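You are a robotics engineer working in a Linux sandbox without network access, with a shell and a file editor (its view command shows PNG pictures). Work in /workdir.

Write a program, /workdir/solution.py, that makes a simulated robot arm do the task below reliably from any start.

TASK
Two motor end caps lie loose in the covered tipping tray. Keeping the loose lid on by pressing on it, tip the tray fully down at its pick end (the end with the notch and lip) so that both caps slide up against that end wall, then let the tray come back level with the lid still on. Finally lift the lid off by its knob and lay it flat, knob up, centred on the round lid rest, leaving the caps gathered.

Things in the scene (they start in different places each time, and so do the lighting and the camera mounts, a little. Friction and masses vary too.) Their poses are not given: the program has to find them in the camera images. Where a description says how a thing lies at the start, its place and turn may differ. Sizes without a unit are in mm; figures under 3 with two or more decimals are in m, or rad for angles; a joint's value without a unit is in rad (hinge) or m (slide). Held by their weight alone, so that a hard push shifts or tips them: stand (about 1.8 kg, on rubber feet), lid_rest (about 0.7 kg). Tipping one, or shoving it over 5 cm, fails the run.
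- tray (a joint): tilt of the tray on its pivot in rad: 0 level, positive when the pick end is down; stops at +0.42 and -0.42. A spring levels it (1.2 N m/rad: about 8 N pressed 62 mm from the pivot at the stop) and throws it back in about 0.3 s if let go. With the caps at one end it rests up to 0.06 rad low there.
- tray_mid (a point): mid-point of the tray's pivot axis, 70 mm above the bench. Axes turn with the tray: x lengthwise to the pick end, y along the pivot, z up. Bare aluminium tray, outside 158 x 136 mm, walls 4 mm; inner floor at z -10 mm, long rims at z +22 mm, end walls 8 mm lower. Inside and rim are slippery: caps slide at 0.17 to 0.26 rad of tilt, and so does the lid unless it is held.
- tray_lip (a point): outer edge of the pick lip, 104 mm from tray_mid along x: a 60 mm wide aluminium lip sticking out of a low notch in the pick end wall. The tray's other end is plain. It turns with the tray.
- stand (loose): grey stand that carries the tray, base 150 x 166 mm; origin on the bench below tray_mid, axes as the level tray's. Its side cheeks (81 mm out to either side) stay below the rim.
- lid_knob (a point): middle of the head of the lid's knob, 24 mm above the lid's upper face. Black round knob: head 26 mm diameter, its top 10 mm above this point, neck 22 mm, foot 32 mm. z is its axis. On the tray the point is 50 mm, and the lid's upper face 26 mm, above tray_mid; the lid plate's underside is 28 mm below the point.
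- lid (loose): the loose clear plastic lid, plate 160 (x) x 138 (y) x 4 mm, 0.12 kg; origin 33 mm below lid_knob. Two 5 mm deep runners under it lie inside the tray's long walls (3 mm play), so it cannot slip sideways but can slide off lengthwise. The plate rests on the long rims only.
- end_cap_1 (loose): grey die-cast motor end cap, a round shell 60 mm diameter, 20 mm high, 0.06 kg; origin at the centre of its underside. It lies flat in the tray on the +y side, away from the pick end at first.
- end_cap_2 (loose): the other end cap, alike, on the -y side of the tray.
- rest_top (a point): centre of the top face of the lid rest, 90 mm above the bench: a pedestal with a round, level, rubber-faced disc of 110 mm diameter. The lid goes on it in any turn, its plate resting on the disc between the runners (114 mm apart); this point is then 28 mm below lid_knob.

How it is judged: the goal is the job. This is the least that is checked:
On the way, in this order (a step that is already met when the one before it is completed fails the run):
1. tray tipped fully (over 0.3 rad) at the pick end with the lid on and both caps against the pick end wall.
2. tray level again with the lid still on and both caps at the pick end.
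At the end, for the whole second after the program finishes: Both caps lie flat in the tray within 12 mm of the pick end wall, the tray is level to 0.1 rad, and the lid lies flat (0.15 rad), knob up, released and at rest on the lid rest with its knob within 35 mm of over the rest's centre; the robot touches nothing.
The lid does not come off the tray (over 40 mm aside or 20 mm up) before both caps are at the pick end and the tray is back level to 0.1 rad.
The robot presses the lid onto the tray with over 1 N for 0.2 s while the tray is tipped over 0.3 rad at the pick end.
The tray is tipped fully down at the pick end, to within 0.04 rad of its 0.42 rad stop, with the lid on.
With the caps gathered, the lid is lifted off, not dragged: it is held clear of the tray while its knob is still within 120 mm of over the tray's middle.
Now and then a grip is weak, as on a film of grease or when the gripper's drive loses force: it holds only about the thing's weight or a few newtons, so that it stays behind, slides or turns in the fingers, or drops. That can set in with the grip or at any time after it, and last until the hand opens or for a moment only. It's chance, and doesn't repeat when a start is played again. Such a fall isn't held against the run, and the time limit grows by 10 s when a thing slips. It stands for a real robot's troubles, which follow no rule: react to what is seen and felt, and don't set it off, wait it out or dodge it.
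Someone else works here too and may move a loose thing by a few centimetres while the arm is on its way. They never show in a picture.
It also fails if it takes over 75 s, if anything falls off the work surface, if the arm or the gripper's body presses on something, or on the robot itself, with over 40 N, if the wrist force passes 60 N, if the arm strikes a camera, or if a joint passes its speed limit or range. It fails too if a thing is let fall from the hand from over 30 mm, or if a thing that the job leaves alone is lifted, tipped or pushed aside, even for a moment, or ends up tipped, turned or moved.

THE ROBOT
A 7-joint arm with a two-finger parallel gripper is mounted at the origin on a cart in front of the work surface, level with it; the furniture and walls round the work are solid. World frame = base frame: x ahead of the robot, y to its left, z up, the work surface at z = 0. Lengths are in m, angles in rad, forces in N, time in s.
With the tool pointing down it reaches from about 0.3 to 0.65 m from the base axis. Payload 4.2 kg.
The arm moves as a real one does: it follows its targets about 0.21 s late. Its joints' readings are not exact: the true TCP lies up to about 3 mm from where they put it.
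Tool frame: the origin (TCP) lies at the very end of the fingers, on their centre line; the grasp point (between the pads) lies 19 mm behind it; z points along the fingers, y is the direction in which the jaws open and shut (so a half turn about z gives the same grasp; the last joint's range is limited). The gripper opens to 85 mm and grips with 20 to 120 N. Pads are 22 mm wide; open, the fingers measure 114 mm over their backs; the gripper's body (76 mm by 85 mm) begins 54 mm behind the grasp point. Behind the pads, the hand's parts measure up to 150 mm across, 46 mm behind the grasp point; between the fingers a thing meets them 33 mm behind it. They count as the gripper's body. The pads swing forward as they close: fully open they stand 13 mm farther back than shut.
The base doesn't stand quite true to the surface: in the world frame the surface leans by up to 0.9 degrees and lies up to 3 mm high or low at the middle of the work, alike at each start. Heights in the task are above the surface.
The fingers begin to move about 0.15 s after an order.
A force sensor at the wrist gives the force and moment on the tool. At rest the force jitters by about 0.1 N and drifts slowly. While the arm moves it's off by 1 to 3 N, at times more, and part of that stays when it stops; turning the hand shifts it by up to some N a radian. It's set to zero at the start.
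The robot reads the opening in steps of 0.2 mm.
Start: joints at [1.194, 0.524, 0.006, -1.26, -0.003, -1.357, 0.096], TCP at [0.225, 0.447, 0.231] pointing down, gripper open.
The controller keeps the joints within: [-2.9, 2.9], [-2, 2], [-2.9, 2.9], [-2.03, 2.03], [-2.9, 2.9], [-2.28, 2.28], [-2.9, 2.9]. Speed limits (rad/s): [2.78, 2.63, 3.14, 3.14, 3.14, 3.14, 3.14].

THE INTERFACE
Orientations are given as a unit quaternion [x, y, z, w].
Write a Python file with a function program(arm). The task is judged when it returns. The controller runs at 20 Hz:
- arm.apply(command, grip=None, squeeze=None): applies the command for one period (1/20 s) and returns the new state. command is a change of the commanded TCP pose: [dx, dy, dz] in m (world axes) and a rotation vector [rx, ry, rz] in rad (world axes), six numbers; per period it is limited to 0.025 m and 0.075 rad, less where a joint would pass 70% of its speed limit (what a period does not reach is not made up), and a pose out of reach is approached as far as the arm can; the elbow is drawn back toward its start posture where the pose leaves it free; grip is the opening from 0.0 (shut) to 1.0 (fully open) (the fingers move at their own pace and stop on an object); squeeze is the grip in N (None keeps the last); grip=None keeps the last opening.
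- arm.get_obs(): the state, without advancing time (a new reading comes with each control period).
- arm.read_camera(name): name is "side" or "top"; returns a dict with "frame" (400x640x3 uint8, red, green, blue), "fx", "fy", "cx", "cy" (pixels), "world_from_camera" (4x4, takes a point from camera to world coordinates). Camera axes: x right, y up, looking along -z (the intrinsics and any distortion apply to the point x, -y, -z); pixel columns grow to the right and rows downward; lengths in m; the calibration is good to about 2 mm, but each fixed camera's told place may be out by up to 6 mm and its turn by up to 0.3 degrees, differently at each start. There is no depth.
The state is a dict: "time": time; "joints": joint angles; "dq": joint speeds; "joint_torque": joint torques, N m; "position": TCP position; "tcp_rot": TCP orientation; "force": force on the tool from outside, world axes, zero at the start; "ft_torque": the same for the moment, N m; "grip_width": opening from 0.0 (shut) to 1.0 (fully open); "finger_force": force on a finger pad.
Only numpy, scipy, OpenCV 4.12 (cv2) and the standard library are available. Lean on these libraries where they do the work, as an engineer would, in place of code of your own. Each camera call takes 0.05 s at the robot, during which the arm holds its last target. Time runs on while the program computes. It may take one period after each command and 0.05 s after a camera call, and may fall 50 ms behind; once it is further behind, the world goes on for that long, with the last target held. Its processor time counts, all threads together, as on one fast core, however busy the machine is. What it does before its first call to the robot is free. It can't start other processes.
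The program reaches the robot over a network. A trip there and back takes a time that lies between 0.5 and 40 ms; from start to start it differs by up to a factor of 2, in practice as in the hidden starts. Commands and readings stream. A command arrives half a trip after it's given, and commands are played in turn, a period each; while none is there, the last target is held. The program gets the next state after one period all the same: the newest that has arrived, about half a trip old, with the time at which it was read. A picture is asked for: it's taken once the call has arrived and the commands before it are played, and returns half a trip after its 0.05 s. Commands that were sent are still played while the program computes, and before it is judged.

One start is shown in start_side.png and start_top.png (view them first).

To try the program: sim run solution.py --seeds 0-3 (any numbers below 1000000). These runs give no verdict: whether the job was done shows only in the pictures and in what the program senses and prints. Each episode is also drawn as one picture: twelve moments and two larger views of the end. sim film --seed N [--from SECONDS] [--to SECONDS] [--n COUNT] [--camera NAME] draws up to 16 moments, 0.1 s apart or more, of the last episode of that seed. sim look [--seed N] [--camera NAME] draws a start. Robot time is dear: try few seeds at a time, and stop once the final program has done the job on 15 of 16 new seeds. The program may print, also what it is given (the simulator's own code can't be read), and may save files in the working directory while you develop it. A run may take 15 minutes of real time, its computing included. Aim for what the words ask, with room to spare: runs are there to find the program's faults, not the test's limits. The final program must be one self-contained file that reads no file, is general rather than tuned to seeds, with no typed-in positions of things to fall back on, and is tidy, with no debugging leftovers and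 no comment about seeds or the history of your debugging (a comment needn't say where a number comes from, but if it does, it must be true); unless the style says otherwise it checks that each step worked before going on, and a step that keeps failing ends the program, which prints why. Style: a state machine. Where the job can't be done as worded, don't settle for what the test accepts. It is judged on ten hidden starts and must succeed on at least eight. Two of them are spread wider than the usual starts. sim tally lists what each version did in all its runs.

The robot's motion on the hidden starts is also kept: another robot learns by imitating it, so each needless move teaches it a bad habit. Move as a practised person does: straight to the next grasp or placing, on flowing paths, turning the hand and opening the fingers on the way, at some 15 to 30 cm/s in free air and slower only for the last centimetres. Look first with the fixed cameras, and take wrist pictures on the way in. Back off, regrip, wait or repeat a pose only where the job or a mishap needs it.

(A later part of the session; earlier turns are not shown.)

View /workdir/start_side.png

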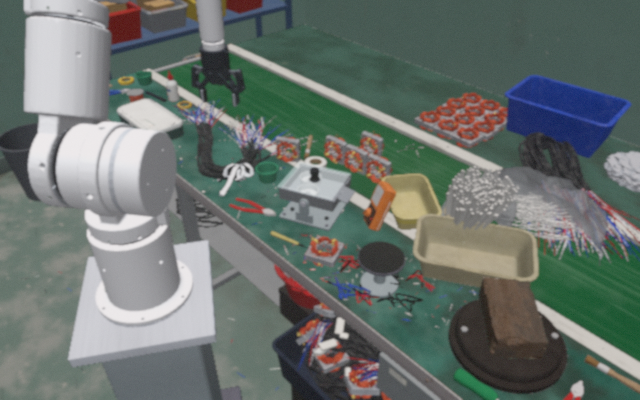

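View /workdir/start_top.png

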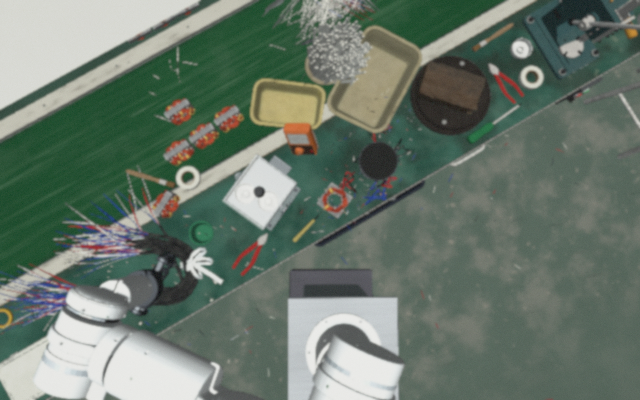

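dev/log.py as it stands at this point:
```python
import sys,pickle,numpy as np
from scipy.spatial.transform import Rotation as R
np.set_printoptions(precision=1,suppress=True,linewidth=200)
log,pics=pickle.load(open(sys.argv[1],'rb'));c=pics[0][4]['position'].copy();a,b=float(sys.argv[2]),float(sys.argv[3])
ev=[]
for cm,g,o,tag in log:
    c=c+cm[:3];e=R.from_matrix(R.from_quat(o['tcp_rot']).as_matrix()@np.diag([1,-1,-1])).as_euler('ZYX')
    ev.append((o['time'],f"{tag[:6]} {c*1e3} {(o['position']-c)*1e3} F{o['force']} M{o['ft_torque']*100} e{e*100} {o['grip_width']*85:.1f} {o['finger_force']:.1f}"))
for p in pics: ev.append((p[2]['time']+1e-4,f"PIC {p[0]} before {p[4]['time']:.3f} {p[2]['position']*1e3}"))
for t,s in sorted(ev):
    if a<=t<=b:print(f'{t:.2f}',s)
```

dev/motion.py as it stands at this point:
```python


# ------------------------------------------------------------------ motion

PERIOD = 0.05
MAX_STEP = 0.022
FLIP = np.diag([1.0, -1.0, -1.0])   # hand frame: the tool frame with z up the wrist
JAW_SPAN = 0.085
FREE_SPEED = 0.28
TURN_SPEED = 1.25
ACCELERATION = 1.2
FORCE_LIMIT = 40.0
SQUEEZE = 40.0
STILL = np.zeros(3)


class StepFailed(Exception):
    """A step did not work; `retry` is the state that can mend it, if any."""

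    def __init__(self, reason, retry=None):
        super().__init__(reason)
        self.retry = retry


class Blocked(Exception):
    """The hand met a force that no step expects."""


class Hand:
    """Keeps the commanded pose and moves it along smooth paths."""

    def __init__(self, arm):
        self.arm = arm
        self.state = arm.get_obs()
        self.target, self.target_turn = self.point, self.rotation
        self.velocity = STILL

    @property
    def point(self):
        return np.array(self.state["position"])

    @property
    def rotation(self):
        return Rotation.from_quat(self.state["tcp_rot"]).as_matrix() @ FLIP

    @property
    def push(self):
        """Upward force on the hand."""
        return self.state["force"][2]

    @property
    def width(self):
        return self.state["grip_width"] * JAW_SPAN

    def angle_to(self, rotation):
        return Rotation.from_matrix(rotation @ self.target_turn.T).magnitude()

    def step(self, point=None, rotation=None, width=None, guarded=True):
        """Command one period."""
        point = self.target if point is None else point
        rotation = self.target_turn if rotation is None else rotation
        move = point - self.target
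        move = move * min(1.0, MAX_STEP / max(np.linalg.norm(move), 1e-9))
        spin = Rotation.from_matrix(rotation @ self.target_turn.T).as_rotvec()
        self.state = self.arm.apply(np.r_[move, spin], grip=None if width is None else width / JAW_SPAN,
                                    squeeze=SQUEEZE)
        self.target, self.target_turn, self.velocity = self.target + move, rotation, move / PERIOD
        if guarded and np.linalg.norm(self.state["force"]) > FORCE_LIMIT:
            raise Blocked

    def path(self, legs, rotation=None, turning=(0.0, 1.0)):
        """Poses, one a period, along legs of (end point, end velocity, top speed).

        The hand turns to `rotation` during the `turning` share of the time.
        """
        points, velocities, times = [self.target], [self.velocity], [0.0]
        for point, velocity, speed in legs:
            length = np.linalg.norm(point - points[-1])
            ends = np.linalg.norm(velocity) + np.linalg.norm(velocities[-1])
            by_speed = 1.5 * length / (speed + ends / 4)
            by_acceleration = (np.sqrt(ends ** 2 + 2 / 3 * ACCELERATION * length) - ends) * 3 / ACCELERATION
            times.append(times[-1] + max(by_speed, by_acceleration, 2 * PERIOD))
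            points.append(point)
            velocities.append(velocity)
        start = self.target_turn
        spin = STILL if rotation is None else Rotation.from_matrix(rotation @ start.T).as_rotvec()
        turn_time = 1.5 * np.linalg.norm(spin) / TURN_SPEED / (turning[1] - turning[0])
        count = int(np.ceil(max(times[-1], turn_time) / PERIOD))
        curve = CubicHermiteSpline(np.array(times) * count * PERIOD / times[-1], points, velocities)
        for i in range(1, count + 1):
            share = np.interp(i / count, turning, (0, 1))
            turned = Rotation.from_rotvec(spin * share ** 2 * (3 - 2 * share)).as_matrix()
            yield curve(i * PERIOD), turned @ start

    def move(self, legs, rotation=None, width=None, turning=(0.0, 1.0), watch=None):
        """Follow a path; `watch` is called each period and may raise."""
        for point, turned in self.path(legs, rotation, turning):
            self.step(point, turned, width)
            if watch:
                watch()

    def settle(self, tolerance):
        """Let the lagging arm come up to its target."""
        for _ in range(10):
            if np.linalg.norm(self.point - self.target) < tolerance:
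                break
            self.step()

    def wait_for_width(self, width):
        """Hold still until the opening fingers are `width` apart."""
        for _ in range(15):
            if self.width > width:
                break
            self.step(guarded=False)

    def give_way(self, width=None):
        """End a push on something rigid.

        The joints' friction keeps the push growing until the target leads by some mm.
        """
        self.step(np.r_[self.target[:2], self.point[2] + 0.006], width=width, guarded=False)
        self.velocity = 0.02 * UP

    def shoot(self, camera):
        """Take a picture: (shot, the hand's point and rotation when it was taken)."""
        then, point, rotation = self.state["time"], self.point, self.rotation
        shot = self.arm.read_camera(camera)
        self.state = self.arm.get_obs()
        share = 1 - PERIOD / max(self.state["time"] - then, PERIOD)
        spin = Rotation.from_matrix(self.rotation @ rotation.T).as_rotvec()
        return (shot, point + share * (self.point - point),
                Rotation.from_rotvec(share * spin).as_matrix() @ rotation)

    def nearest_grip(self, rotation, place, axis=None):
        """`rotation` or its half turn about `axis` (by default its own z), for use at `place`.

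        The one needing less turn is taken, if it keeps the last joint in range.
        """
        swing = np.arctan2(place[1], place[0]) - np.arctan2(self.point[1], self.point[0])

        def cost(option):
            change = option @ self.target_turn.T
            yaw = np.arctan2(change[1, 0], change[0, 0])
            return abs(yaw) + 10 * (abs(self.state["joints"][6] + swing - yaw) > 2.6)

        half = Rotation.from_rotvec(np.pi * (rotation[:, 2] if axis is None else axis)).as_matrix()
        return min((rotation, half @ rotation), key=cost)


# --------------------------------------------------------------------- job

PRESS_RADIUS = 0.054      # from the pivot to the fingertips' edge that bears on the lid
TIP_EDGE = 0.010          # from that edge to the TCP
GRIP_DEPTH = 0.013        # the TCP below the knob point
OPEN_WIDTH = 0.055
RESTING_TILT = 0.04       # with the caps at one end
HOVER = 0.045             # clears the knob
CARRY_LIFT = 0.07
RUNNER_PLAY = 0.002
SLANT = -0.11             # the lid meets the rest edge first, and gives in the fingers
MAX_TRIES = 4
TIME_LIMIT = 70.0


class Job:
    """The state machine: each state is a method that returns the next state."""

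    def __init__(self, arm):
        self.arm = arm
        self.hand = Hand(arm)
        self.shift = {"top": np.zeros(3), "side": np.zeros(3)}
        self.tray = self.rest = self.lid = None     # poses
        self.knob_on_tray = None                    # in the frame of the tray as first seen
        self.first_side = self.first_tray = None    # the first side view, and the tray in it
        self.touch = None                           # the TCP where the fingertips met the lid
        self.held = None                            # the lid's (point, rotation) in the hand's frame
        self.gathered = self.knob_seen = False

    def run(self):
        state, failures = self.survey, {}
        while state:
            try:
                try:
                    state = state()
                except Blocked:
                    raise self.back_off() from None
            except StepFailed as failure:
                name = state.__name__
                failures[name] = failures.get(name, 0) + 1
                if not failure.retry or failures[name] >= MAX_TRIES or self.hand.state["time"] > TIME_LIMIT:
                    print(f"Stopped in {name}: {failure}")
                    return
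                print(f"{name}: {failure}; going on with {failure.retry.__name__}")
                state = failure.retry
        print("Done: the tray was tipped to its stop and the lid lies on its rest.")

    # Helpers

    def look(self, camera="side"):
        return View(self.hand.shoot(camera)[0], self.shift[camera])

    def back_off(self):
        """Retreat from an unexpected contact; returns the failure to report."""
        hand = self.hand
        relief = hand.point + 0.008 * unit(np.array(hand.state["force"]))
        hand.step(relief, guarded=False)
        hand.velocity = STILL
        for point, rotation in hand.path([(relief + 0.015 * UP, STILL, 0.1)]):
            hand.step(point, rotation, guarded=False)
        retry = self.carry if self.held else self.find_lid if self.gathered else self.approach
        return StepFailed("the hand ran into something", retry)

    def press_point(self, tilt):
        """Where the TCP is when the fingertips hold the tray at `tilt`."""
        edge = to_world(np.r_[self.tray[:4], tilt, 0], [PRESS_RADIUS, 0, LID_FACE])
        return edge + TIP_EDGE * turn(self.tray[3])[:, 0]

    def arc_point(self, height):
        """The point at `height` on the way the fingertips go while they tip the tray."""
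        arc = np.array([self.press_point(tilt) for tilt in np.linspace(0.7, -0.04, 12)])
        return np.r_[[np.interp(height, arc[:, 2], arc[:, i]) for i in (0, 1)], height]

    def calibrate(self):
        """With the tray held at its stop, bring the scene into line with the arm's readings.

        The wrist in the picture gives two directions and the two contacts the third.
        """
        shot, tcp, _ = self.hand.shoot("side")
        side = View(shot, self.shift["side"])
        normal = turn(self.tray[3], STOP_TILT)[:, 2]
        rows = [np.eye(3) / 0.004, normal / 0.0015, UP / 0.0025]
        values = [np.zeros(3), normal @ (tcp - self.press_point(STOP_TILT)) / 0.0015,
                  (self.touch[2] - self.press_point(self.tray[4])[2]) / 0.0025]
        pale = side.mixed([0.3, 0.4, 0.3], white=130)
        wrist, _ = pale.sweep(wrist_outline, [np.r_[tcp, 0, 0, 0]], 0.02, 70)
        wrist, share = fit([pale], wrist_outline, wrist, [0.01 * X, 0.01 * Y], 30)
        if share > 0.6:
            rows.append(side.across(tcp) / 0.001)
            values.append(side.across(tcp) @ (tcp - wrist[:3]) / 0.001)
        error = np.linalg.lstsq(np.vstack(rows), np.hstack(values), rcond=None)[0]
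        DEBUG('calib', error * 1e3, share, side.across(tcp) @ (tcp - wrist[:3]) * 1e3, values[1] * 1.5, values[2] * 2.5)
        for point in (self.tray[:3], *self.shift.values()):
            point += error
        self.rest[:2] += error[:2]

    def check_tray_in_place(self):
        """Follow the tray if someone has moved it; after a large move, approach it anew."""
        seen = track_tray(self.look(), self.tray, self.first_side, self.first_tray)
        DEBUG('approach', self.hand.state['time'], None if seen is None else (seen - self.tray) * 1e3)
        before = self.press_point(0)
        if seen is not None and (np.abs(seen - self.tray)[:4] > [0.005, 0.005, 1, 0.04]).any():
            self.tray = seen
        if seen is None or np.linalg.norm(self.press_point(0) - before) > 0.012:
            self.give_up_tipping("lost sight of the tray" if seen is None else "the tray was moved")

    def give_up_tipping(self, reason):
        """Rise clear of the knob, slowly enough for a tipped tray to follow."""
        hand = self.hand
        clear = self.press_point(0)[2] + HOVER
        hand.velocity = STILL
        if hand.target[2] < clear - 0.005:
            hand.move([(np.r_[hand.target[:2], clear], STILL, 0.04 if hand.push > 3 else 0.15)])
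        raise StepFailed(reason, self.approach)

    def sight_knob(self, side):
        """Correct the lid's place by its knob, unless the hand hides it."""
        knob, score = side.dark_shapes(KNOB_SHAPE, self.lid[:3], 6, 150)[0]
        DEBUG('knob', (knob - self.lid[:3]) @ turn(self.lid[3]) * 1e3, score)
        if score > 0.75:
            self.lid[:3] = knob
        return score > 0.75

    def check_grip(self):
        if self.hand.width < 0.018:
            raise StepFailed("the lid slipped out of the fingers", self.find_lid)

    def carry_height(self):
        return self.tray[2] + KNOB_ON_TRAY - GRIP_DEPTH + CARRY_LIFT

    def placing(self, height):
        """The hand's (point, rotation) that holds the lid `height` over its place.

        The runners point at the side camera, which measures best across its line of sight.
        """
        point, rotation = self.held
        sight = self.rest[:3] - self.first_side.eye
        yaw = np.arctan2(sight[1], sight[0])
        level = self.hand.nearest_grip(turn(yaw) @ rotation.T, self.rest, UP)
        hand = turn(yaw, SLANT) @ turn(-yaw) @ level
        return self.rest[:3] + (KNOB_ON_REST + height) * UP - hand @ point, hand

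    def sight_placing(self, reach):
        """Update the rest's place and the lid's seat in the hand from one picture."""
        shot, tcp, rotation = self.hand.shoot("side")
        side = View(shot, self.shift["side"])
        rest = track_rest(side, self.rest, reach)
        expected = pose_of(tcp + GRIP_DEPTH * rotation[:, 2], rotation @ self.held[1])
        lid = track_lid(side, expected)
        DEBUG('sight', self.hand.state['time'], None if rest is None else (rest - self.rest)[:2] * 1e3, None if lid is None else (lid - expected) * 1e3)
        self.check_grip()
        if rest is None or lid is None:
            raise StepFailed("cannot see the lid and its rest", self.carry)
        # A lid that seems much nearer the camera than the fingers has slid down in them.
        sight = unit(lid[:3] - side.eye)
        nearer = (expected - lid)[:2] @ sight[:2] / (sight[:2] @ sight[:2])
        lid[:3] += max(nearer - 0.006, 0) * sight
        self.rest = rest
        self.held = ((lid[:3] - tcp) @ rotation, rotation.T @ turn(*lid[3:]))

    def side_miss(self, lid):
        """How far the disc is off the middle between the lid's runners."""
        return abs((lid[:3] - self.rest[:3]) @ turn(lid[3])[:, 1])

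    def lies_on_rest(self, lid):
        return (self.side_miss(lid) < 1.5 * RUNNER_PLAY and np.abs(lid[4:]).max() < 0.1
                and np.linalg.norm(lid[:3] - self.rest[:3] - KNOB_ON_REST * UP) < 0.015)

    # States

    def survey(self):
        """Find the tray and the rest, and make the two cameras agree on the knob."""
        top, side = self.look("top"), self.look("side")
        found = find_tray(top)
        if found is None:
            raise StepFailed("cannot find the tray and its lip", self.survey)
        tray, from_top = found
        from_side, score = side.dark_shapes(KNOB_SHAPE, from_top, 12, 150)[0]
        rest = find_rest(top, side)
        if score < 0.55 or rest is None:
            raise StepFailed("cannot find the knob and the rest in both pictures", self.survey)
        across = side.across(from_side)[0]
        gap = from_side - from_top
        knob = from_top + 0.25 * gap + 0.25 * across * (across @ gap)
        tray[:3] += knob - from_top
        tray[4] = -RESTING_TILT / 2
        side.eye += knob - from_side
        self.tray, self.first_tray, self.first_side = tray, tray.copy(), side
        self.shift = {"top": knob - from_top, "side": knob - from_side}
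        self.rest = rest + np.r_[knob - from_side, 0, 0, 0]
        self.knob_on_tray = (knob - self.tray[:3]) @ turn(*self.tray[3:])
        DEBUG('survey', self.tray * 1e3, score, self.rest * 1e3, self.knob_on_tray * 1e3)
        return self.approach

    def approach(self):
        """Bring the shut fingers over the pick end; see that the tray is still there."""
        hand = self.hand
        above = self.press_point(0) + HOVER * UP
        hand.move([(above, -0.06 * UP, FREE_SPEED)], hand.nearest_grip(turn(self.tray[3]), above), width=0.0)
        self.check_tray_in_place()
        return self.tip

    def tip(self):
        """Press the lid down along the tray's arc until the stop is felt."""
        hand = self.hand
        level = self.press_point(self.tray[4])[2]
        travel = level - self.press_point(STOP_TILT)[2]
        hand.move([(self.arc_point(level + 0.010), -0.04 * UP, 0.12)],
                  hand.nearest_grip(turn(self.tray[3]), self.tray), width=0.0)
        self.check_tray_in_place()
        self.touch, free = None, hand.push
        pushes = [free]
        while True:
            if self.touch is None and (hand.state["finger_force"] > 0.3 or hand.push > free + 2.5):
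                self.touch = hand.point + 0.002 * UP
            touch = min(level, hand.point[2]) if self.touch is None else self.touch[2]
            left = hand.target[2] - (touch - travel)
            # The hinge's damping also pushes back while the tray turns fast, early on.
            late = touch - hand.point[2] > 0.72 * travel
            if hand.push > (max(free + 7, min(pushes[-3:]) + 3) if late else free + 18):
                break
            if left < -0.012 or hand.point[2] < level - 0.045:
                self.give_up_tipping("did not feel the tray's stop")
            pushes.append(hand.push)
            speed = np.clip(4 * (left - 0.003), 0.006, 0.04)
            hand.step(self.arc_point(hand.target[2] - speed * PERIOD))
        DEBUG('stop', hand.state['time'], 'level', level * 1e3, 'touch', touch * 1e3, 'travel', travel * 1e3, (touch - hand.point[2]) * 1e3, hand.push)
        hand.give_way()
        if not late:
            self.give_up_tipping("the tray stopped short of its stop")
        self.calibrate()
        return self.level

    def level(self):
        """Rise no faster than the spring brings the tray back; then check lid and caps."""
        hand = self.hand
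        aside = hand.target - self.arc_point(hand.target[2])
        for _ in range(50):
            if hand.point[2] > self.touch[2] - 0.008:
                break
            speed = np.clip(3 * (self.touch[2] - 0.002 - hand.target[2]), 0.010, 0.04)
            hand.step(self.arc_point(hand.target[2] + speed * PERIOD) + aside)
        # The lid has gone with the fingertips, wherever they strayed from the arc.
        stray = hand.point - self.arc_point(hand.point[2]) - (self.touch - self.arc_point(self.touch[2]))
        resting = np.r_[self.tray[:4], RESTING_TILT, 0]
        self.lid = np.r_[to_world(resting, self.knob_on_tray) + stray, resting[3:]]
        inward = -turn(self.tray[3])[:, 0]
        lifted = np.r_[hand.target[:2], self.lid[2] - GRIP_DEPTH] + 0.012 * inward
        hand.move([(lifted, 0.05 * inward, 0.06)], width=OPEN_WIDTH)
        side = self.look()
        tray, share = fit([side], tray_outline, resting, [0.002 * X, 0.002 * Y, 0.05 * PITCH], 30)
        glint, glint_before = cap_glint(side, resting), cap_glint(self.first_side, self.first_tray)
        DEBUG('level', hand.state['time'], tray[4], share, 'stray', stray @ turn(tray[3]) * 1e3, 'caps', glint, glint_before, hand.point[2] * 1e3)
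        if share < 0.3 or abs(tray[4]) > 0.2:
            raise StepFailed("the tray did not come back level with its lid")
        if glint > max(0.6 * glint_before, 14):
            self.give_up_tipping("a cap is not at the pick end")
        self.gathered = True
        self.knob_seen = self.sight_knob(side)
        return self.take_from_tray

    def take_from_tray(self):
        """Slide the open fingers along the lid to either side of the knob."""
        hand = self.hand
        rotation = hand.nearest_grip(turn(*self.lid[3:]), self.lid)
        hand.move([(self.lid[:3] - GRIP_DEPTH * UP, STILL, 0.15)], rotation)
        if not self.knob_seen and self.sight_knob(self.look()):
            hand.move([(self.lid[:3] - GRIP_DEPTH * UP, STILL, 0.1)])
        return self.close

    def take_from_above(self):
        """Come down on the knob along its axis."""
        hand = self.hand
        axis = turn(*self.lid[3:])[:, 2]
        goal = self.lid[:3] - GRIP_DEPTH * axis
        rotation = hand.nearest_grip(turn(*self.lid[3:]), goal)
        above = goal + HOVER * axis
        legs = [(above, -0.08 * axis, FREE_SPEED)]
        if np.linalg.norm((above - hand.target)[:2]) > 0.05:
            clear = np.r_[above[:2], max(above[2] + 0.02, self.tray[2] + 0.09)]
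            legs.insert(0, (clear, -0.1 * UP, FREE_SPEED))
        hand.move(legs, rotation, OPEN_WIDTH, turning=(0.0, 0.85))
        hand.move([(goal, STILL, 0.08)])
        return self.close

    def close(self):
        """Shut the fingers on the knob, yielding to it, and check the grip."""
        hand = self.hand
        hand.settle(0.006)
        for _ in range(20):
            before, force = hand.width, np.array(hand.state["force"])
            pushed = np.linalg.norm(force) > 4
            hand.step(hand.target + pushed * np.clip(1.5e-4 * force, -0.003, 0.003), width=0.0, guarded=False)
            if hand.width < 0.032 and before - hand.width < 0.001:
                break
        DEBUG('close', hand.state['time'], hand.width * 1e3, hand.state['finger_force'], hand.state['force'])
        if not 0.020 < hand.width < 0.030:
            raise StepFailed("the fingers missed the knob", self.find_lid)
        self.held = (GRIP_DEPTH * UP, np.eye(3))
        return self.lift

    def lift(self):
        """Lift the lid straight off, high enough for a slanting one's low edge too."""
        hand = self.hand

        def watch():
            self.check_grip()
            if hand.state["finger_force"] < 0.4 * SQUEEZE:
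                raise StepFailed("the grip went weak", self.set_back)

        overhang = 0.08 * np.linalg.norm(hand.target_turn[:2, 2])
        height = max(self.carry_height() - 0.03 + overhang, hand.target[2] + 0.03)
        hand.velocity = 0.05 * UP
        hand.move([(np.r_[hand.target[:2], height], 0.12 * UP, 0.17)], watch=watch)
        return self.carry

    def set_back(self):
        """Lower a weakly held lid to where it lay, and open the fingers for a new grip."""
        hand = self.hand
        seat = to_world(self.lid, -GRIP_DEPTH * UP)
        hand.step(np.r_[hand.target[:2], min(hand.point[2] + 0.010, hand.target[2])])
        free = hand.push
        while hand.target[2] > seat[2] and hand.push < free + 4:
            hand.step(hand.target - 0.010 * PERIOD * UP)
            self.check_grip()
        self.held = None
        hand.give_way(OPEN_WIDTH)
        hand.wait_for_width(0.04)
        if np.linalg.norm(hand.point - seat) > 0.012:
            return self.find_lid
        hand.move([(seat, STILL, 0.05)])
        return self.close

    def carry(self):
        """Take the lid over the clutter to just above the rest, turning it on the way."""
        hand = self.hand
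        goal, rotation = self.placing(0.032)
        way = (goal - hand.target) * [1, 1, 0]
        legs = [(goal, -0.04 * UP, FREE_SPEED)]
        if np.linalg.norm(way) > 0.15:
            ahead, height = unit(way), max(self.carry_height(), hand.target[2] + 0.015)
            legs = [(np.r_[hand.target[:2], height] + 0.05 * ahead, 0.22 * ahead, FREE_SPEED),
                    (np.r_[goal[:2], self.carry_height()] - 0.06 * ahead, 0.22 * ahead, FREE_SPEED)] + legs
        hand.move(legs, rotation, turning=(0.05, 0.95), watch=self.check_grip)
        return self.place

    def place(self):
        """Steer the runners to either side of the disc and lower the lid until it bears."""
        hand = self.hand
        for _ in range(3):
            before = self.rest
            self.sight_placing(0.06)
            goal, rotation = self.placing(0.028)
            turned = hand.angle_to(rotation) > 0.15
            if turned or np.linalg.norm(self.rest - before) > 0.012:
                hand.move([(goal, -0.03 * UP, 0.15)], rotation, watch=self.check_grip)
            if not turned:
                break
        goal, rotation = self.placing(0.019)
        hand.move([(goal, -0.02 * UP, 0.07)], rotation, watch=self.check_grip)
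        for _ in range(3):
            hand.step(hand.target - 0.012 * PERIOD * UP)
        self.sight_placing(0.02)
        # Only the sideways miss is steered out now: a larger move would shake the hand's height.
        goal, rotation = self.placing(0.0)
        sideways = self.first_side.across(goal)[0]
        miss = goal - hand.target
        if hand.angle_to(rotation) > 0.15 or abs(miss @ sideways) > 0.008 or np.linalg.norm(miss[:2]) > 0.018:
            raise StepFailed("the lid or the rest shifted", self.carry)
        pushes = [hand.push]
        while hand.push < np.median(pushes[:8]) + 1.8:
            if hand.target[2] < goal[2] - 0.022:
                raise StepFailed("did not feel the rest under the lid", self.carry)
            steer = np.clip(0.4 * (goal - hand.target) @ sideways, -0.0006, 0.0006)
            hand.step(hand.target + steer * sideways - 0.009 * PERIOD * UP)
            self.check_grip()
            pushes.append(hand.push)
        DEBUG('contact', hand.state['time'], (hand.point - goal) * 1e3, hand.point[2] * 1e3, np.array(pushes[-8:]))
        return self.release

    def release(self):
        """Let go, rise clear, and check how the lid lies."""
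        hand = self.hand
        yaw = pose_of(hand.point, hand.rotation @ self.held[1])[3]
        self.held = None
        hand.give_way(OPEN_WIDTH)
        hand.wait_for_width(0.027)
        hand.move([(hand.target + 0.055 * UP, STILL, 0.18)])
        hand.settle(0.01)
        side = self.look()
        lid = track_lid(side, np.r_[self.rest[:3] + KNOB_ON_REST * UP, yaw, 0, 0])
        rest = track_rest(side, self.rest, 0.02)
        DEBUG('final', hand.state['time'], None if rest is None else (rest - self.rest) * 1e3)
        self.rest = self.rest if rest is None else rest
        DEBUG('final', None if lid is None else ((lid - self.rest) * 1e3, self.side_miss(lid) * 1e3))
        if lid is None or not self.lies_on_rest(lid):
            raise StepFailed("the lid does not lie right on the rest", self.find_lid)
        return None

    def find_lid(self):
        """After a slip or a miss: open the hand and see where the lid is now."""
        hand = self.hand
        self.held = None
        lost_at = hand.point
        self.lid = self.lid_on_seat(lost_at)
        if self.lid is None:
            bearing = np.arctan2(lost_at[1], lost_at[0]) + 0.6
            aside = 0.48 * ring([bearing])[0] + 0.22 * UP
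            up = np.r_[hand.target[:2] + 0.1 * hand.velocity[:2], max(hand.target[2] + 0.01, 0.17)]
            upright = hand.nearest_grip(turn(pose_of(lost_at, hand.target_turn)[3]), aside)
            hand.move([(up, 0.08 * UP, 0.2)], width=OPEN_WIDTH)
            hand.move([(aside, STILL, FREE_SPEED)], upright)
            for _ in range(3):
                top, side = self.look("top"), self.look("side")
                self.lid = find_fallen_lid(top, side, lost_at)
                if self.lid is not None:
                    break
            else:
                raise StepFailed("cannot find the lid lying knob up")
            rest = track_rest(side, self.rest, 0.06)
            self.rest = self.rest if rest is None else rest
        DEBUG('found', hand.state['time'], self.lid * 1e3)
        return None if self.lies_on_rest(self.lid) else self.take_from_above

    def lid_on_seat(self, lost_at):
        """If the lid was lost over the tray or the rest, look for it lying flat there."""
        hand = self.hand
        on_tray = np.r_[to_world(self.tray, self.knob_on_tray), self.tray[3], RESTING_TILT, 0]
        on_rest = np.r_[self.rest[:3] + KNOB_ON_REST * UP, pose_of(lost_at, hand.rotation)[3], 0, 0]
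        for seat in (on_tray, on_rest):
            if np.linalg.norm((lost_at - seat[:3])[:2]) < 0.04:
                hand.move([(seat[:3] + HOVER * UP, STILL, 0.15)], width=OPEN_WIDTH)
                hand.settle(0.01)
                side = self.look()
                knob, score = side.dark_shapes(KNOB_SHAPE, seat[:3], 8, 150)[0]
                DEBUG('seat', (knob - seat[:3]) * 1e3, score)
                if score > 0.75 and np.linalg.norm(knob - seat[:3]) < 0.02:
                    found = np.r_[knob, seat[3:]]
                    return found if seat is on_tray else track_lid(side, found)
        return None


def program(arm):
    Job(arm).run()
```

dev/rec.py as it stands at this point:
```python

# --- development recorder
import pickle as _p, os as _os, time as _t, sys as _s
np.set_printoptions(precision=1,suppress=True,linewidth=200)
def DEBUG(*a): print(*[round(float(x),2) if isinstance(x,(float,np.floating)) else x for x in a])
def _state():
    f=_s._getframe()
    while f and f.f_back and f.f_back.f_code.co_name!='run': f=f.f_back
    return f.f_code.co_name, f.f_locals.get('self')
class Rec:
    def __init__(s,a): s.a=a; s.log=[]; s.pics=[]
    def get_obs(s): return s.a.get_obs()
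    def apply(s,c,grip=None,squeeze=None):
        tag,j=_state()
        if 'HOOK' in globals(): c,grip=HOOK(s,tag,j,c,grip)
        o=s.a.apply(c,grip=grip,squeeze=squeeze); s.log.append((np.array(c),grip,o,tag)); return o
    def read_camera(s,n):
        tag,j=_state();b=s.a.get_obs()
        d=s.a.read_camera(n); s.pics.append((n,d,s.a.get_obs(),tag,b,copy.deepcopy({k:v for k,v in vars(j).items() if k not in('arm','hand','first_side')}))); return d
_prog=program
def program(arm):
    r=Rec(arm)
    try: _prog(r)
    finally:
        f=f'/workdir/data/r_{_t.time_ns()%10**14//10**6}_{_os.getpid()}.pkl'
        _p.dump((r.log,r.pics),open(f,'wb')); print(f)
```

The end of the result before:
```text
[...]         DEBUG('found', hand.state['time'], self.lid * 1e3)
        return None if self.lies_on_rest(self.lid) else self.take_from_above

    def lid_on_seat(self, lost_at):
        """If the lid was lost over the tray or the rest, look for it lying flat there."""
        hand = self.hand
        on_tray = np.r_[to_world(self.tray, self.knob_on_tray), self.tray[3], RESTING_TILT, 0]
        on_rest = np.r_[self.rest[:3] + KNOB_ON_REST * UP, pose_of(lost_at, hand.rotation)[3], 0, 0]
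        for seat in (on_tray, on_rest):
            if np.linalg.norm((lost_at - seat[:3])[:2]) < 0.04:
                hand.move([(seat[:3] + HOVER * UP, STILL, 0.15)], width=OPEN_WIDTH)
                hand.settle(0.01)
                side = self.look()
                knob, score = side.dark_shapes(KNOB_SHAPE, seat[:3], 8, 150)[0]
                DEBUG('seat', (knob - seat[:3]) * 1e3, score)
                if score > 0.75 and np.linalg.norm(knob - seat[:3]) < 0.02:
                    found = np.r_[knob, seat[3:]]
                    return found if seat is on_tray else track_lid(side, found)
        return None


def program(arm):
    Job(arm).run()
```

```bash
cd /workdir; python3 - <<'E'
s=open('/workdir/dev/motion.py').read()
s=s.replace("TIME_LIMIT = 70.0","LAST_RETRY_TIME = 62.0").replace("> TIME_LIMIT","> LAST_RETRY_TIME")
s=s.replace('''        rest = track_rest(side, self.rest, 0.02)
        DEBUG('final', hand.state['time'], None if rest is None else (rest - self.rest) * 1e3)
        self.rest = self.rest if rest is None else rest
''','''        self.follow_rest(side, 0.02)
''').replace('''            rest = track_rest(side, self.rest, 0.06)
            self.rest = self.rest if rest is None else rest
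''','''            self.follow_rest(side, 0.06)
''').replace('''                    found = np.r_[knob, seat[3:]]
                    return found if seat is on_tray else track_lid(side, found)
''','''                    if seat is on_tray:
                        return np.r_[knob, seat[3:]]
                    self.follow_rest(side, 0.06)
                    return track_lid(side, np.r_[knob, seat[3:]])
''').replace('''        rest = track_rest(side, self.rest, reach)
        expected''','''        before, rest_seen = self.rest, self.follow_rest(side, reach)
        expected''').replace("None if rest is None else (rest - self.rest)[:2] * 1e3","rest_seen, (self.rest - before)[:2] * 1e3").replace("if rest is None or lid is None:","if not rest_seen or lid is None:").replace("        self.rest = rest\n        self.held","        self.held")
s=s.replace("before, rest_seen = self.rest, self.follow_rest(side, reach)","DEBUG(end=(before := self.rest))\n        rest_seen = self.follow_rest(side, reach)")
s=s.replace('''    def check_grip(''','''    def follow_rest(self, side, reach):
        """Update the rest's place; returns whether it was seen."""
        rest = track_rest(side, self.rest, reach)
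        if rest is not None:
            self.rest = rest
        return rest is not None

    def check_grip(''')
open('/workdir/dev/motion.py','w').write(s)
E
sed -i 's/^def DEBUG(\*a): print/def DEBUG(*a,end=None): a and print/' dev/rec.py
cat > dev/hook_mv.py <<'E'

_sv=Job.survey
def survey(self):
    r=_sv(self);a=self.tray[3]*7
    self.tray=self.tray+np.array([.03*np.cos(a),.03*np.sin(a),0,.17,0,0]);self._true=self.first_tray.copy();return r
Job.survey=survey
_ap=Rec.apply;_W={'n':0}
def apply(s,c,grip=None,squeeze=None):
    o=_ap(s,c,grip,squeeze)
    if s.log[-1][3]=='lift':
        _W['n']+=1
        if _W['n']==5: o=dict(o,finger_force=8.)
    return o
Rec.apply=apply
E
mv data/r_* data/old; cat dev/vision.py dev/motion.py dev/rec.py dev/hook_mv.py > dev/x.py; sim run dev/x.py --seeds 16-18 | grep -v -e printed -e drawn
```

```text
seed 16: ran (17.04 s)
  peaks (forces smoothed over 0.04 s; joint_speed as a share of its limit): {'wrist_N': 30.3, 'joint_speed': 0.49}; upsets: ['lid_rest was moved 20 mm at 12.8 s']
    survey [ 419.8  272.7   70.  5341.9  -20.     0. ] 0.89 [ 559.8 -174.4   90.     0.     0.     0. ] [ 0.9 -0.6 50. ]
    track 0.83
    approach 2.08 [ -30.1    9.7   -0.  -180.     0.     0. ]
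    approach: the tray was moved; going on with approach
    track 0.8
    approach 2.51 [ 0. -0.  0.  0.  0.  0.]
    track 0.72
    approach 2.99 [ 0. -0.  0.  0.  0.  0.]
    stop 5.74 level 97.07 touch 97.16 travel 25.35 29.63 11.21
    calib [ 0.2  1.4 -2.2] 1.0 [ 0. -1.] -3.52 0.09
    level 7.11 0.05 0.8 stray [-2.1 -0.7  0. ] caps 1.35 30.83 100.85
    knob [-2.4  9.  -0. ] 0.55
    knob [-2.1 -1.4 -0. ] 0.66
    close 8.23 24.14 38.32 [ 7.8  4.8 18.9]
    lift: the grip went weak; going on with set_back
    close 11.23 24.14 37.76 [-0.1 -0.4 34.6]
    sight 13.57 True [19.  -5.2] [-1.1 -4.8  0.   8.9 49.   0. ]
    sight 14.14 True [-0.2 -0.1] [ -1.5  -3.5  -0.    6.4 -20.3   0. ]
    contact 14.74 [ 0.1  1.5 13.1] 118.19 [-1.5 -1.3 -1.4 -1.5 -1.3 -0.5  0.2  1.1]
    final (array([   5.3,   10.8,   28. , 1140.8,   13.4,    0. ]), np.float64(0.30518740700085006))
    Done: the tray was tipped to its stop and the lid lies on its rest.
    /workdir/data/r_21625352_3106.pkl
seed 17: ran (15.76 s)
  peaks (forces smoothed over 0.04 s; joint_speed as a share of its limit): {'wrist_N': 31.15, 'joint_speed': 0.49}
    survey [ 436.4  238.2   70.  5466.8  -20.     0. ] 0.92 [ 528.3 -162.1   90.     0.     0.     0. ] [ 1.2 -1.3 50. ]
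    track 0.86
    approach 2.15 [ -26.1  -14.8   -0.  -180.     0.     0. ]
    approach: the tray was moved; going on with approach
    track 0.85
    approach 2.57 [0. 0. 0. 0. 0. 0.]
    track 0.81
    approach 2.99 [0. 0. 0. 0. 0. 0.]
    stop 4.84 level 97.07 touch 96.61 travel 25.35 24.38 17.06
    calib [ 2.8 -4.5 -1.4] 1.0 [ 4.  -3.7] 0.96 -0.46
    level 6.17 0.07 0.7 stray [-2.3 -1.7  0. ] caps 0.98 34.91 101.47
    knob [-0.7  4.6  0. ] 0.65
    knob [ 1.  -3.6  0. ] 0.59
    close 7.24 24.14 37.65 [-1.6 -1.2 28.8]
    lift: the grip went weak; going on with set_back
    close 10.39 24.14 38.11 [ 0.5  3.5 33.9]
    sight 12.47 True [ 0.2 -0.5] [-1.5 -2.8  0.   5.4 30.8  0. ]
    sight 12.93 True [-1.3 -1.2] [-1.2 -1.4  0.   4.4 -0.1  0. ]
    contact 13.53 [ 0.7  3.4 12. ] 117.17 [-0.4 -0.3 -0.4 -0.8 -1.1 -0.2  1.   1.7]
    final (array([   6.1,   11.3,   28. , 1137.9,   14.9,    0. ]), np.float64(0.7868456850527259))
    Done: the tray was tipped to its stop and the lid lies on its rest.
    /workdir/data/r_21626619_3108.pkl
seed 18: ran (16.47 s)
  peaks (forces smoothed over 0.04 s; joint_speed as a share of its limit): {'wrist_N': 47.44, 'joint_speed': 0.36}; upsets: ['lid_rest was moved 35 mm at 11.4 s']
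    survey [ 462.1  248.5   70.  3690.2  -20.     0. ] 0.93 [ 571.3 -121.8   90.     0.     0.     0. ] [ 3.1  1.7 49.9]
    track 0.85
    approach 1.85 [ -22.4  -20.     0.  -180.     0.     0. ]
    approach: the tray was moved; going on with approach
    track 0.8
    approach 2.23 [ 0. -0. -0.  0.  0.  0.]
    track 0.78
    approach 2.64 [ 0. -0. -0.  0.  0.  0.]
    stop 4.59 level 97.07 touch 94.36 travel 25.35 24.9 13.94
    calib [-0.4 -5.2 -3.7] 1.0 [ 0.6 -6.6] -2.11 -2.72
    level 5.78 0.06 0.73 stray [-2.2 -0.2  0. ] caps 0.87 40.39 99.02
    knob [-1.2 -6.6 -0. ] 0.59
    knob [-1.3  0.6 -0. ] 0.64
    close 6.86 24.14 38.37 [-3.5  1.1 15. ]
    lift: the grip went weak; going on with set_back
    close 9.66 24.39 37.4 [-8.6  3.5 47. ]
    lift: the hand ran into something; going on with carry
    sight 11.82 True [28.7 13.5] [ -2.6  -9.4   0.   18.1 -26.8   0. ]
    sight 12.54 True [-0.4 -0.9] [ -3.7 -10.7  -0.   -1.1  12.    0. ]
    contact 14.24 [0.6 0.4 2.5] 113.44 [-1.4 -1.4 -1.4 -1.3 -1.2 -0.7 -0.2  0.3]
    final (array([   0.9,    2. ,   28. , 1119.8,    8.4,    0. ]), np.float64(0.03764335950147798))
    Done: the tray was tipped to its stop and the lid lies on its rest.
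    /workdir/data/r_21630783_3110.pkl
3 run
```

```bash
cd /workdir; python3 dev/log.py data/r_21630783_3110.pkl 6.7 10.1 | cut -c1-140; python3 dev/log.py data/r_21626619_3108.pkl 7.0 7.6 | cut -c1-140;python3 dev/log.py data/r_21626619_3108.pkl 10.1 10.8 | cut -c1-140
```

```text
6.71 close [460.6 239.7 103.1] [-0.3  0.3  0.3] F[ 0.1 -0.1  0.3] M[-1.1  2.2  0.1] e[53.9 -4.  -0. ] 36.8 0.0
6.76 close [460.6 239.7 103.1] [-0.3  0.3  0.3] F[ 0.2 -0.2  0.2] M[-0.6  3.9  0.9] e[53.9 -4.  -0. ] 29.4 0.0
6.81 close [460.6 239.7 103.1] [-0.1  0.4  0.3] F[-2.2  1.6 14.8] M[23.2 39.9 -0.5] e[53.9 -4.1 -0. ] 24.4 38.5
6.86 close [460.3 240.  105.3] [ 0.3  0.2 -1.9] F[-3.5  1.1 15. ] M[18.8 56.6  1.5] e[53.9 -4.1 -0. ] 24.1 38.4
6.91 lift [460.3 240.  109.2] [ 0.5  0.3 -5.8] F[-3.7  1.3 16.3] M[21.4 62.7  1.1] e[53.9 -4.1 -0. ] 24.1 38.4
6.96 lift [460.3 240.  115.5] [  0.4   0.2 -12.1] F[-2.9  1.3 14.9] M[25.5 43.8  1. ] e[53.9 -4.  -0. ] 24.1 38.3
7.01 lift [460.3 240.  123.2] [ -0.3  -0.1 -19.8] F[0.3 0.2 0.8] M[ 1.1 -9.5 -0.7] e[53.9 -3.8 -0. ] 24.1 39.1
7.06 lift [460.3 240.  131.6] [ -1.4  -0.7 -27.5] F[-0.  -0.  -2.4] M[-2.   3.5 -0.9] e[53.9 -3.3 -0.1] 24.1 39.2
7.11 lift [460.3 240.  139.6] [ -2.4  -1.2 -33. ] F[-0.1 -0.4 -3. ] M[-2.5  4.1  0.9] e[53.9 -2.9 -0.1] 24.1 39.3
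7.16 set_ba [460.3 240.  117.6] [-2.5 -1.3 -6. ] F[-0.6  0.5 -2.2] M[-2.6  3.   0.9] e[53.9 -2.8 -0.1] 24.1 39.3
7.21 set_ba [460.3 240.  117.1] [-1.7 -0.8  1.6] F[-1.  -0.2 -0.1] M[-5.7  8.4  1.2] e[53.9 -3.1 -0. ] 24.1 39.3
7.26 set_ba [460.3 240.  116.6] [0.5 0.5 7.8] F[1.  0.1 1.4] M[  9.6 -10.    0.8] e[53.9 -4.  -0. ] 24.1 39.3
7.31 set_ba [460.3 240.  116.1] [ 1.2  0.9 10.4] F[ 0.  -0.6 -0.1] M[-0.7  0.   1.2] e[53.9 -4.4  0. ] 24.1 39.3
7.36 set_ba [460.3 240.  115.6] [ 1.5  1.2 10.8] F[ 0.1 -0.4 -1. ] M[-6.7  5.4  1.5] e[53.9 -4.5  0. ] 24.1 39.3
7.41 set_ba [460.3 240.  115.1] [ 2.2  1.7 10.4] F[ 0.6  0.3 -1. ] M[ 0.8 -0.7  0.7] e[53.9 -4.8  0.1] 24.1 39.3
7.46 set_ba [460.3 240.  114.6] [2.1 1.7 9.3] F[ 0.3  0.4 -0.8] M[-1.2  2.9  1.6] e[53.9 -4.9  0.1] 24.1 39.3
7.51 set_ba [460.3 240.  114.1] [1.4 1.4 7.8] F[ 0.2 -0.2 -1. ] M[-4.1  2.7  0.5] e[53.9 -4.7  0.1] 24.1 39.3
7.56 set_ba [460.3 240.  113.6] [0.9 1.1 6.3] F[ 0.3 -0.3 -1.9] M[-3.3  1.5  0.2] e[53.8 -4.5  0.1] 24.1 39.3
7.61 set_ba [460.3 240.  113.1] [0.6 0.9 5.1] F[ 0.2  0.4 -1.5] M[-1.7  4.5  0.1] e[53.8 -4.3  0.1] 24.1 39.3
7.66 set_ba [460.3 240.  112.6] [0.5 0.5 4.2] F[ 0.4 -0.2 -1. ] M[-2.7  4.1 -0.2] e[53.9 -4.2 -0. ] 24.1 39.3
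7.71 set_ba [460.3 240.  112.1] [0.4 0.3 3.5] F[ 0.1  0.2 -1.1] M[-1.7  3.8  0.2] e[53.9 -4.1 -0. ] 24.1 39.3
7.76 set_ba [460.3 240.  111.6] [0.3 0.3 3.2] F[ 0.3 -0.3 -1. ] M[-2.7  5.8  1. ] e[53.9 -4.1 -0. ] 24.1 39.3
7.81 set_ba [460.3 240.  111.1] [0.2 0.3 3. ] F[ 0.1 -0.2 -1.1] M[-2.1  2.6  0.7] e[53.9 -4.1 -0. ] 24.1 39.3
7.86 set_ba [460.3 240.  110.6] [0.2 0.3 3. ] F[ 0.3 -0.2 -0.9] M[-1.9  3.1 -1.1] e[53.9 -4.1 -0. ] 24.1 39.3
7.91 set_ba [460.3 240.  110.1] [0.3 0.3 2.9] F[ 0.4 -0.4 -0.9] M[-2.1  4.6  1.9] e[53.9 -4.1 -0. ] 24.1 39.3
7.96 set_ba [460.3 240.  109.6] [0.3 0.3 2.9] F[ 0.  -0.3 -1. ] M[-1.9  3.1 -0.6] e[53.9 -4.1 -0. ] 24.1 39.3
8.01 set_ba [460.3 240.  109.1] [0.3 0.3 2.9] F[ 0.  -0.3 -1.1] M[-2.1  4.   0.6] e[53.9 -4.1 -0. ] 24.1 39.3
8.06 set_ba [460.3 240.  108.6] [0.2 0.3 2.8] F[ 0.2 -0.1 -1. ] M[-2.5  5.   1.3] e[53.9 -4.1  0. ] 24.1 39.3
8.11 set_ba [460.3 240.  108.1] [0.2 0.3 2.8] F[-0.1  0.2 -0.9] M[-2.6  5.3 -0.1] e[53.9 -4.1 -0. ] 24.1 39.3
8.16 set_ba [460.3 240.  107.6] [0.2 0.3 2.7] F[-0.1  0.3 -0.8] M[-2.1  3.8 -0.5] e[53.9 -4.1 -0. ] 24.1 39.3
8.21 set_ba [460.3 240.  107.1] [0.2 0.3 2.7] F[-0.   0.1 -1.2] M[-4.4  3.7 -0.8] e[53.9 -4.1 -0. ] 24.1 39.3
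8.26 set_ba [460.3 240.  106.6] [0.2 0.2 2.6] F[-0.1  0.2 -0.9] M[-2.4  3.5 -1.7] e[53.9 -4.1 -0. ] 24.1 39.3
8.31 set_ba [460.3 240.  106.1] [0.2 0.2 2.6] F[ 0.1 -0.  -1.1] M[-1.3  1.9  0.5] e[53.9 -4.1  0. ] 24.1 39.3
8.36 set_ba [460.3 240.  105.6] [0.2 0.2 2.6] F[ 0.2 -0.1 -1.1] M[-2.5  3.3 -1.4] e[53.9 -4.1 -0. ] 24.1 39.3
8.41 set_ba [460.3 240.  105.1] [0.2 0.2 2.6] F[ 0.3 -0.3 -1.1] M[-2.4  3.  -0.2] e[53.9 -4.1 -0. ] 24.1 39.3
8.46 set_ba [460.3 240.  104.6] [0.2 0.2 2.6] F[ 0.3  0.  -1.4] M[-3.   2.1 -0.2] e[53.9 -4.1  0. ] 24.1 39.3
8.51 set_ba [460.3 240.  104.1] [0.2 0.2 2.6] F[ 0.5 -0.2 -1.4] M[-1.2  3.9 -1.8] e[53.9 -4.1  0. ] 24.1 39.3
8.56 set_ba [460.3 240.  103.6] [0.2 0.2 2.6] F[ 0.4 -0.  -0.9] M[-0.6  3.9  0.2] e[53.9 -4.1  0. ] 24.1 39.3
8.61 set_ba [460.3 240.  103.1] [0.2 0.2 2.6] F[ 0.5 -0.2 -0.9] M[-2.8  4.7  0.7] e[53.9 -4.1  0. ] 24.1 39.3
8.66 set_ba [460.3 240.  102.6] [0.2 0.2 2.6] F[-0.   0.1 -1. ] M[-2.6  2.3 -1.8] e[53.9 -4.1  0. ] 24.1 39.3
8.71 set_ba [460.3 240.  111.2] [ 0.2  0.2 -6.5] F[-0.2  0.  -1.1] M[-1.6  3.8  1.3] e[53.9 -4.1  0. ] 24.1 39.3
8.76 set_ba [460.3 240.  111.2] [ 0.1  0.2 -7. ] F[ 0.3 -0.  -1.4] M[-0.6  2.2 -0.6] e[53.9 -4.1  0. ] 24.1 39.3
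8.81 set_ba [460.3 240.  111.2] [ 0.1  0.2 -7. ] F[ 0.4 -0.1 -1.3] M[-0.5  4.2  1.4] e[53.9 -4.1 -0. ] 24.1 39.3
8.86 set_ba [460.3 240.  111.2] [ 0.2  0.2 -7. ] F[ 0.5 -0.2  0.2] M[-0.9  2.1 -0.1] e[53.9 -4.1 -0. ] 27.6 0.0
8.91 set_ba [460.3 240.  111.2] [-0.4 -0.3 -7. ] F[0.3 0.  0. ] M[ 2.2 -0.3  1. ] e[53.9 -3.9 -0.1] 34.8 0.0
8.96 set_ba [460.3 240.  111.2] [-1.9 -1.2 -6.9] F[ 0.1 -0.5 -0.1] M[-2.3  4.2  1.2] e[53.8 -3.4 -0.1] 42.3 0.0
9.01 set_ba [460.3 240.  110.3] [-2.3 -1.5 -5.2] F[ 0.1 -0.4  0. ] M[-2.5  1.9  0.3] e[53.8 -3.3 -0.1] 49.8 0.0
9.06 set_ba [460.5 240.  108.3] [-1.9 -1.1 -1.8] F[0.3 0.1 0.1] M[-0.8  3.   2.4] e[53.8 -3.4 -0. ] 54.7 0.0
9.11 set_ba [460.8 240.  105.9] [-1.4 -0.6  2. ] F[ 0.2 -0.6  0.3] M[-2.   1.3  1.4] e[53.8 -3.7 -0. ] 55.0 0.0
9.16 set_ba [461.  240.  103.9] [-1.1 -0.3  4.9] F[ 0.9 -0.3  0.4] M[0.1 2.4 1.9] e[53.9 -3.9 -0. ] 55.0 0.0
9.21 set_ba [461.  240.  103.1] [-1.1 -0.2  5.8] F[ 0.2 -0.4  0. ] M[-2.9  4.3  0.6] e[53.9 -3.9 -0. ] 55.0 0.0
9.26 close [461.  240.  103.1] [-1.1 -0.2  5.8] F[ 0.5 -0.3  0.2] M[-1.1  4.1  0.7] e[53.9 -3.9  0. ] 55.0 0.0
9.31 close [461.  240.  103.1] [-1.1 -0.2  5.8] F[ 0.2 -0.4  0.4] M[-3.5  6.3  0.3] e[53.8 -3.9  0. ] 55.0 0.0
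9.36 close [461.  240.  103.1] [-0.1  0.4  5.8] F[ 0.2 -0.4  0.5] M[0.7 1.7 2.4] e[53.8 -4.2  0. ] 55.0 0.0
9.41 close [461.  240.  103.1] [1.2 1.  5.8] F[0.3 0.  0. ] M[-0.5 -0.4 -0.8] e[53.8 -4.6  0. ] 51.5 0.0
9.46 close [461.  240.  103.1] [1.7 1.3 5.5] F[-0.1 -0.3  0. ] M[-1.8  2.3  0.2] e[53.8 -4.7  0. ] 44.3 0.0
9.51 close [461.  240.  103.1] [1.9 1.4 4.8] F[ 0.2 -0.1  0.2] M[-1.5  3.7  0.6] e[53.8 -4.7  0. ] 36.8 0.0
9.56 close [461.  240.  103.1] [2.  1.5 4. ] F[ 0.5 -0.4  0.4] M[0.6 2.5 2.8] e[53.9 -4.7  0. ] 29.4 0.0
9.61 close [461.  240.  103.1] [1.8 1.3 3.3] F[-4.9 -0.4 39.5] M[ 7.4 79.7 -0.9] e[53.9 -4.6  0. ] 24.4 37.2
9.66 close [460.3 240.  106.1] [2.6 1.3 0.2] F[-8.6  3.5 47. ] M[ 79.6 149.9   2. ] e[53.9 -4.6 -0. ] 24.4 37.4
9.71 lift [460.3 240.  110. ] [ 2.6  1.3 -3.7] F[-8.5  3.4 46.9] M[ 80.6 148.9   2.7] e[53.9 -4.6 -0. ] 24.4 37.4
9.76 back_o [461.5 241.8 114.1] [ 1.4 -0.6 -7.9] F[-8.7  3.4 46.9] M[ 78.7 150.    4.5] e[53.9 -4.6 -0. ] 24.4 37.4
9.81 back_o [461.5 241.8 115.3] [ 1.4 -0.6 -9. ] F[-8.5  3.6 46.7] M[ 76.  146.9   3.5] e[53.8 -4.6 -0. ] 24.4 37.4
9.86 back_o [461.5 241.8 118. ] [  1.2  -0.7 -11.7] F[-6.5  4.1 39.3] M[ 89.  109.9   4.8] e[53.8 -4.5 -0. ] 24.4 37.0
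9.91 back_o [461.5 241.8 121.6] [  0.1  -1.1 -14.9] F[ 0.4 -0.3 -0.4] M[ 7.7 -5.  -0.8] e[53.8 -4.1 -0.1] 24.1 39.3
9.96 back_o [461.5 241.8 125.3] [ -1.2  -1.3 -17.7] F[ 0.2  0.  -1.3] M[-1.8  7.5  0.3] e[53.9 -3.7 -0. ] 24.1 39.2
10.01 back_o [461.5 241.8 128. ] [ -1.9  -1.3 -18.8] F[ 0.6 -0.  -1.6] M[-3.1  5.6 -0. ] e[53.9 -3.4 -0. ] 24.1 39.3
10.06 back_o [461.5 241.8 129.1] [ -2.   -1.1 -16.8] F[-0.3 -0.2 -1.1] M[-3.   4.6  0.8] e[53.9 -3.3 -0. ] 24.1 39.3
7.04 close [436.7 232.4 105.5] [ 0.7 -1.3  1.2] F[ 0.2 -0.2 -0.6] M[-1.8  1.1 -1.9] e[231.3  -4.    0. ] 44.3 0.0
7.09 close [436.7 232.4 105.5] [ 0.7 -1.1  1.2] F[ 0.1 -0.3 -0.4] M[-0.2 -0.4 -1.6] e[231.3  -4.    0. ] 36.8 0.0
7.14 close [436.7 232.4 105.5] [ 1.3 -0.5  1.3] F[13.5 13.1  8.8] M[ 233.5 -232.6  -16.6] e[231.3  -4.   -0.2] 29.4 8.3
7.19 close [438.7 234.4 106.8] [-0.1 -1.9 -0.1] F[-0.8 -0.4 27.3] M[28.1 17.2  0.4] e[231.3  -4.   -0.4] 24.1 37.8
7.24 close [438.6 234.3 109.8] [-0.1 -1.6 -3.1] F[-1.6 -1.2 28.8] M[ 7.1 30.1 -1.7] e[231.3  -4.   -0.4] 24.1 37.7
7.29 lift [438.6 234.3 113.6] [-0.2 -1.4 -6.9] F[-2.5 -2.  28.2] M[-12.1  48.3   0.3] e[231.4  -4.   -0.4] 24.1 37.7
7.34 lift [438.6 234.3 119.5] [ -0.3  -1.3 -12.7] F[-3.5 -3.5 21.3] M[-49.5  64.7   1.4] e[231.4  -4.   -0.4] 24.1 38.0
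7.39 lift [438.6 234.3 126.7] [ -0.5  -1.3 -19.3] F[ 2.8  1.9 -1.6] M[ 35.4 -59.6  -3.6] e[231.4  -4.   -0.3] 24.1 39.2
7.44 lift [438.6 234.3 134.5] [ -0.6  -1.2 -25.7] F[ 4.4  3.3 -2.7] M[ 66.8 -86.4  -8.9] e[231.3  -4.1  -0.1] 24.1 39.3
7.49 lift [438.6 234.3 142.1] [ -0.8  -1.2 -30.1] F[ 4.9  5.  -2.8] M[  88.9 -108.5   -4.6] e[231.3  -4.1   0.2] 24.1 39.3
7.54 set_ba [438.6 234.3 122. ] [-1.6 -1.5 -5. ] F[-0.  1. -2.] M[-4.9 -2.5  2. ] e[231.2  -4.2   0.5] 24.1 39.5
7.59 set_ba [438.6 234.3 121.5] [-1.5 -1.4  1.8] F[-0.7 -0.5 -1. ] M[-4.6  3.8  0.5] e[231.2  -4.3   0.5] 24.1 39.5
10.14 close [436.3 232.8 105.5] [1.  0.8 3. ] F[-0.1  0.1  0.5] M[-1.3 -3.   1.4] e[231.5  -4.   -0.3] 51.5 0.0
10.19 close [436.3 232.8 105.5] [1.  0.8 3. ] F[-0.3  0.   0.4] M[-2.  -4.5  0.5] e[231.5  -4.   -0.4] 44.3 0.0
10.24 close [436.3 232.8 105.5] [1.  0.8 2.9] F[-0.1  0.   0.5] M[-1.3 -4.1  2.4] e[231.5  -4.   -0.4] 36.8 0.0
10.29 close [436.3 232.8 105.5] [1.  0.8 2.8] F[-0.3  0.2  0.5] M[-1.  -4.1  2. ] e[231.5  -4.   -0.4] 29.4 0.0
10.34 close [436.3 232.8 105.5] [1.2 0.9 2.6] F[-1.   1.7 25.9] M[48.6 20.8  0. ] e[231.5  -4.   -0.4] 24.1 37.9
10.39 close [436.2 233.1 108.5] [ 1.4  0.5 -0.5] F[ 0.5  3.5 33.9] M[93.1 -1.  -4.7] e[231.5  -4.   -0.4] 24.1 38.1
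10.44 lift [436.2 233.1 112.4] [ 1.4  0.4 -4.4] F[ 1.5  4.1 32. ] M[103.5 -18.6  -6.6] e[231.5  -4.   -0.4] 24.1 38.0
10.49 lift [436.2 233.1 118.5] [  1.4   0.5 -10.5] F[ 1.6  4.1 31.1] M[102.8 -21.6  -6. ] e[231.5  -4.   -0.4] 24.1 37.9
10.54 lift [436.2 233.1 126. ] [  1.3   0.5 -18. ] F[ 1.3  3.5 30.9] M[ 95.6 -18.4  -4.8] e[231.5  -4.   -0.4] 24.1 37.9
10.59 lift [436.2 233.1 134.1] [  1.1   0.6 -25.9] F[ 6.5  6.4 14.4] M[ 137.5 -122.2  -12. ] e[231.6  -4.   -0.3] 24.1 38.4
10.64 lift [436.2 233.1 142. ] [  0.2   0.1 -32.3] F[ 6.9  5.6 -3.2] M[ 130.4 -165.1  -11.1] e[231.6  -4.1   0. ] 24.1 39.3
10.69 lift [436.2 233.1 148.8] [ -1.3  -0.6 -35.7] F[ 4.2  3.5 -3.4] M[  92.  -110.2   -9.9] e[231.6  -4.2   0.5] 24.1 39.4
10.74 carry [437.1 229.1 156.2] [ -3.7   2.8 -37.7] F[-1.1  0.2 -1.1] M[-3.2  0.4  1.4] e[231.7  -4.4   1. ] 24.1 39.5
10.79 carry [439.6 218.9 163.9] [ -6.4  13.  -38.7] F[-0.6  0.4 -1.3] M[-3.2 -3.1  1.1] e[231.7  -4.5   1. ] 24.1 39.5
```

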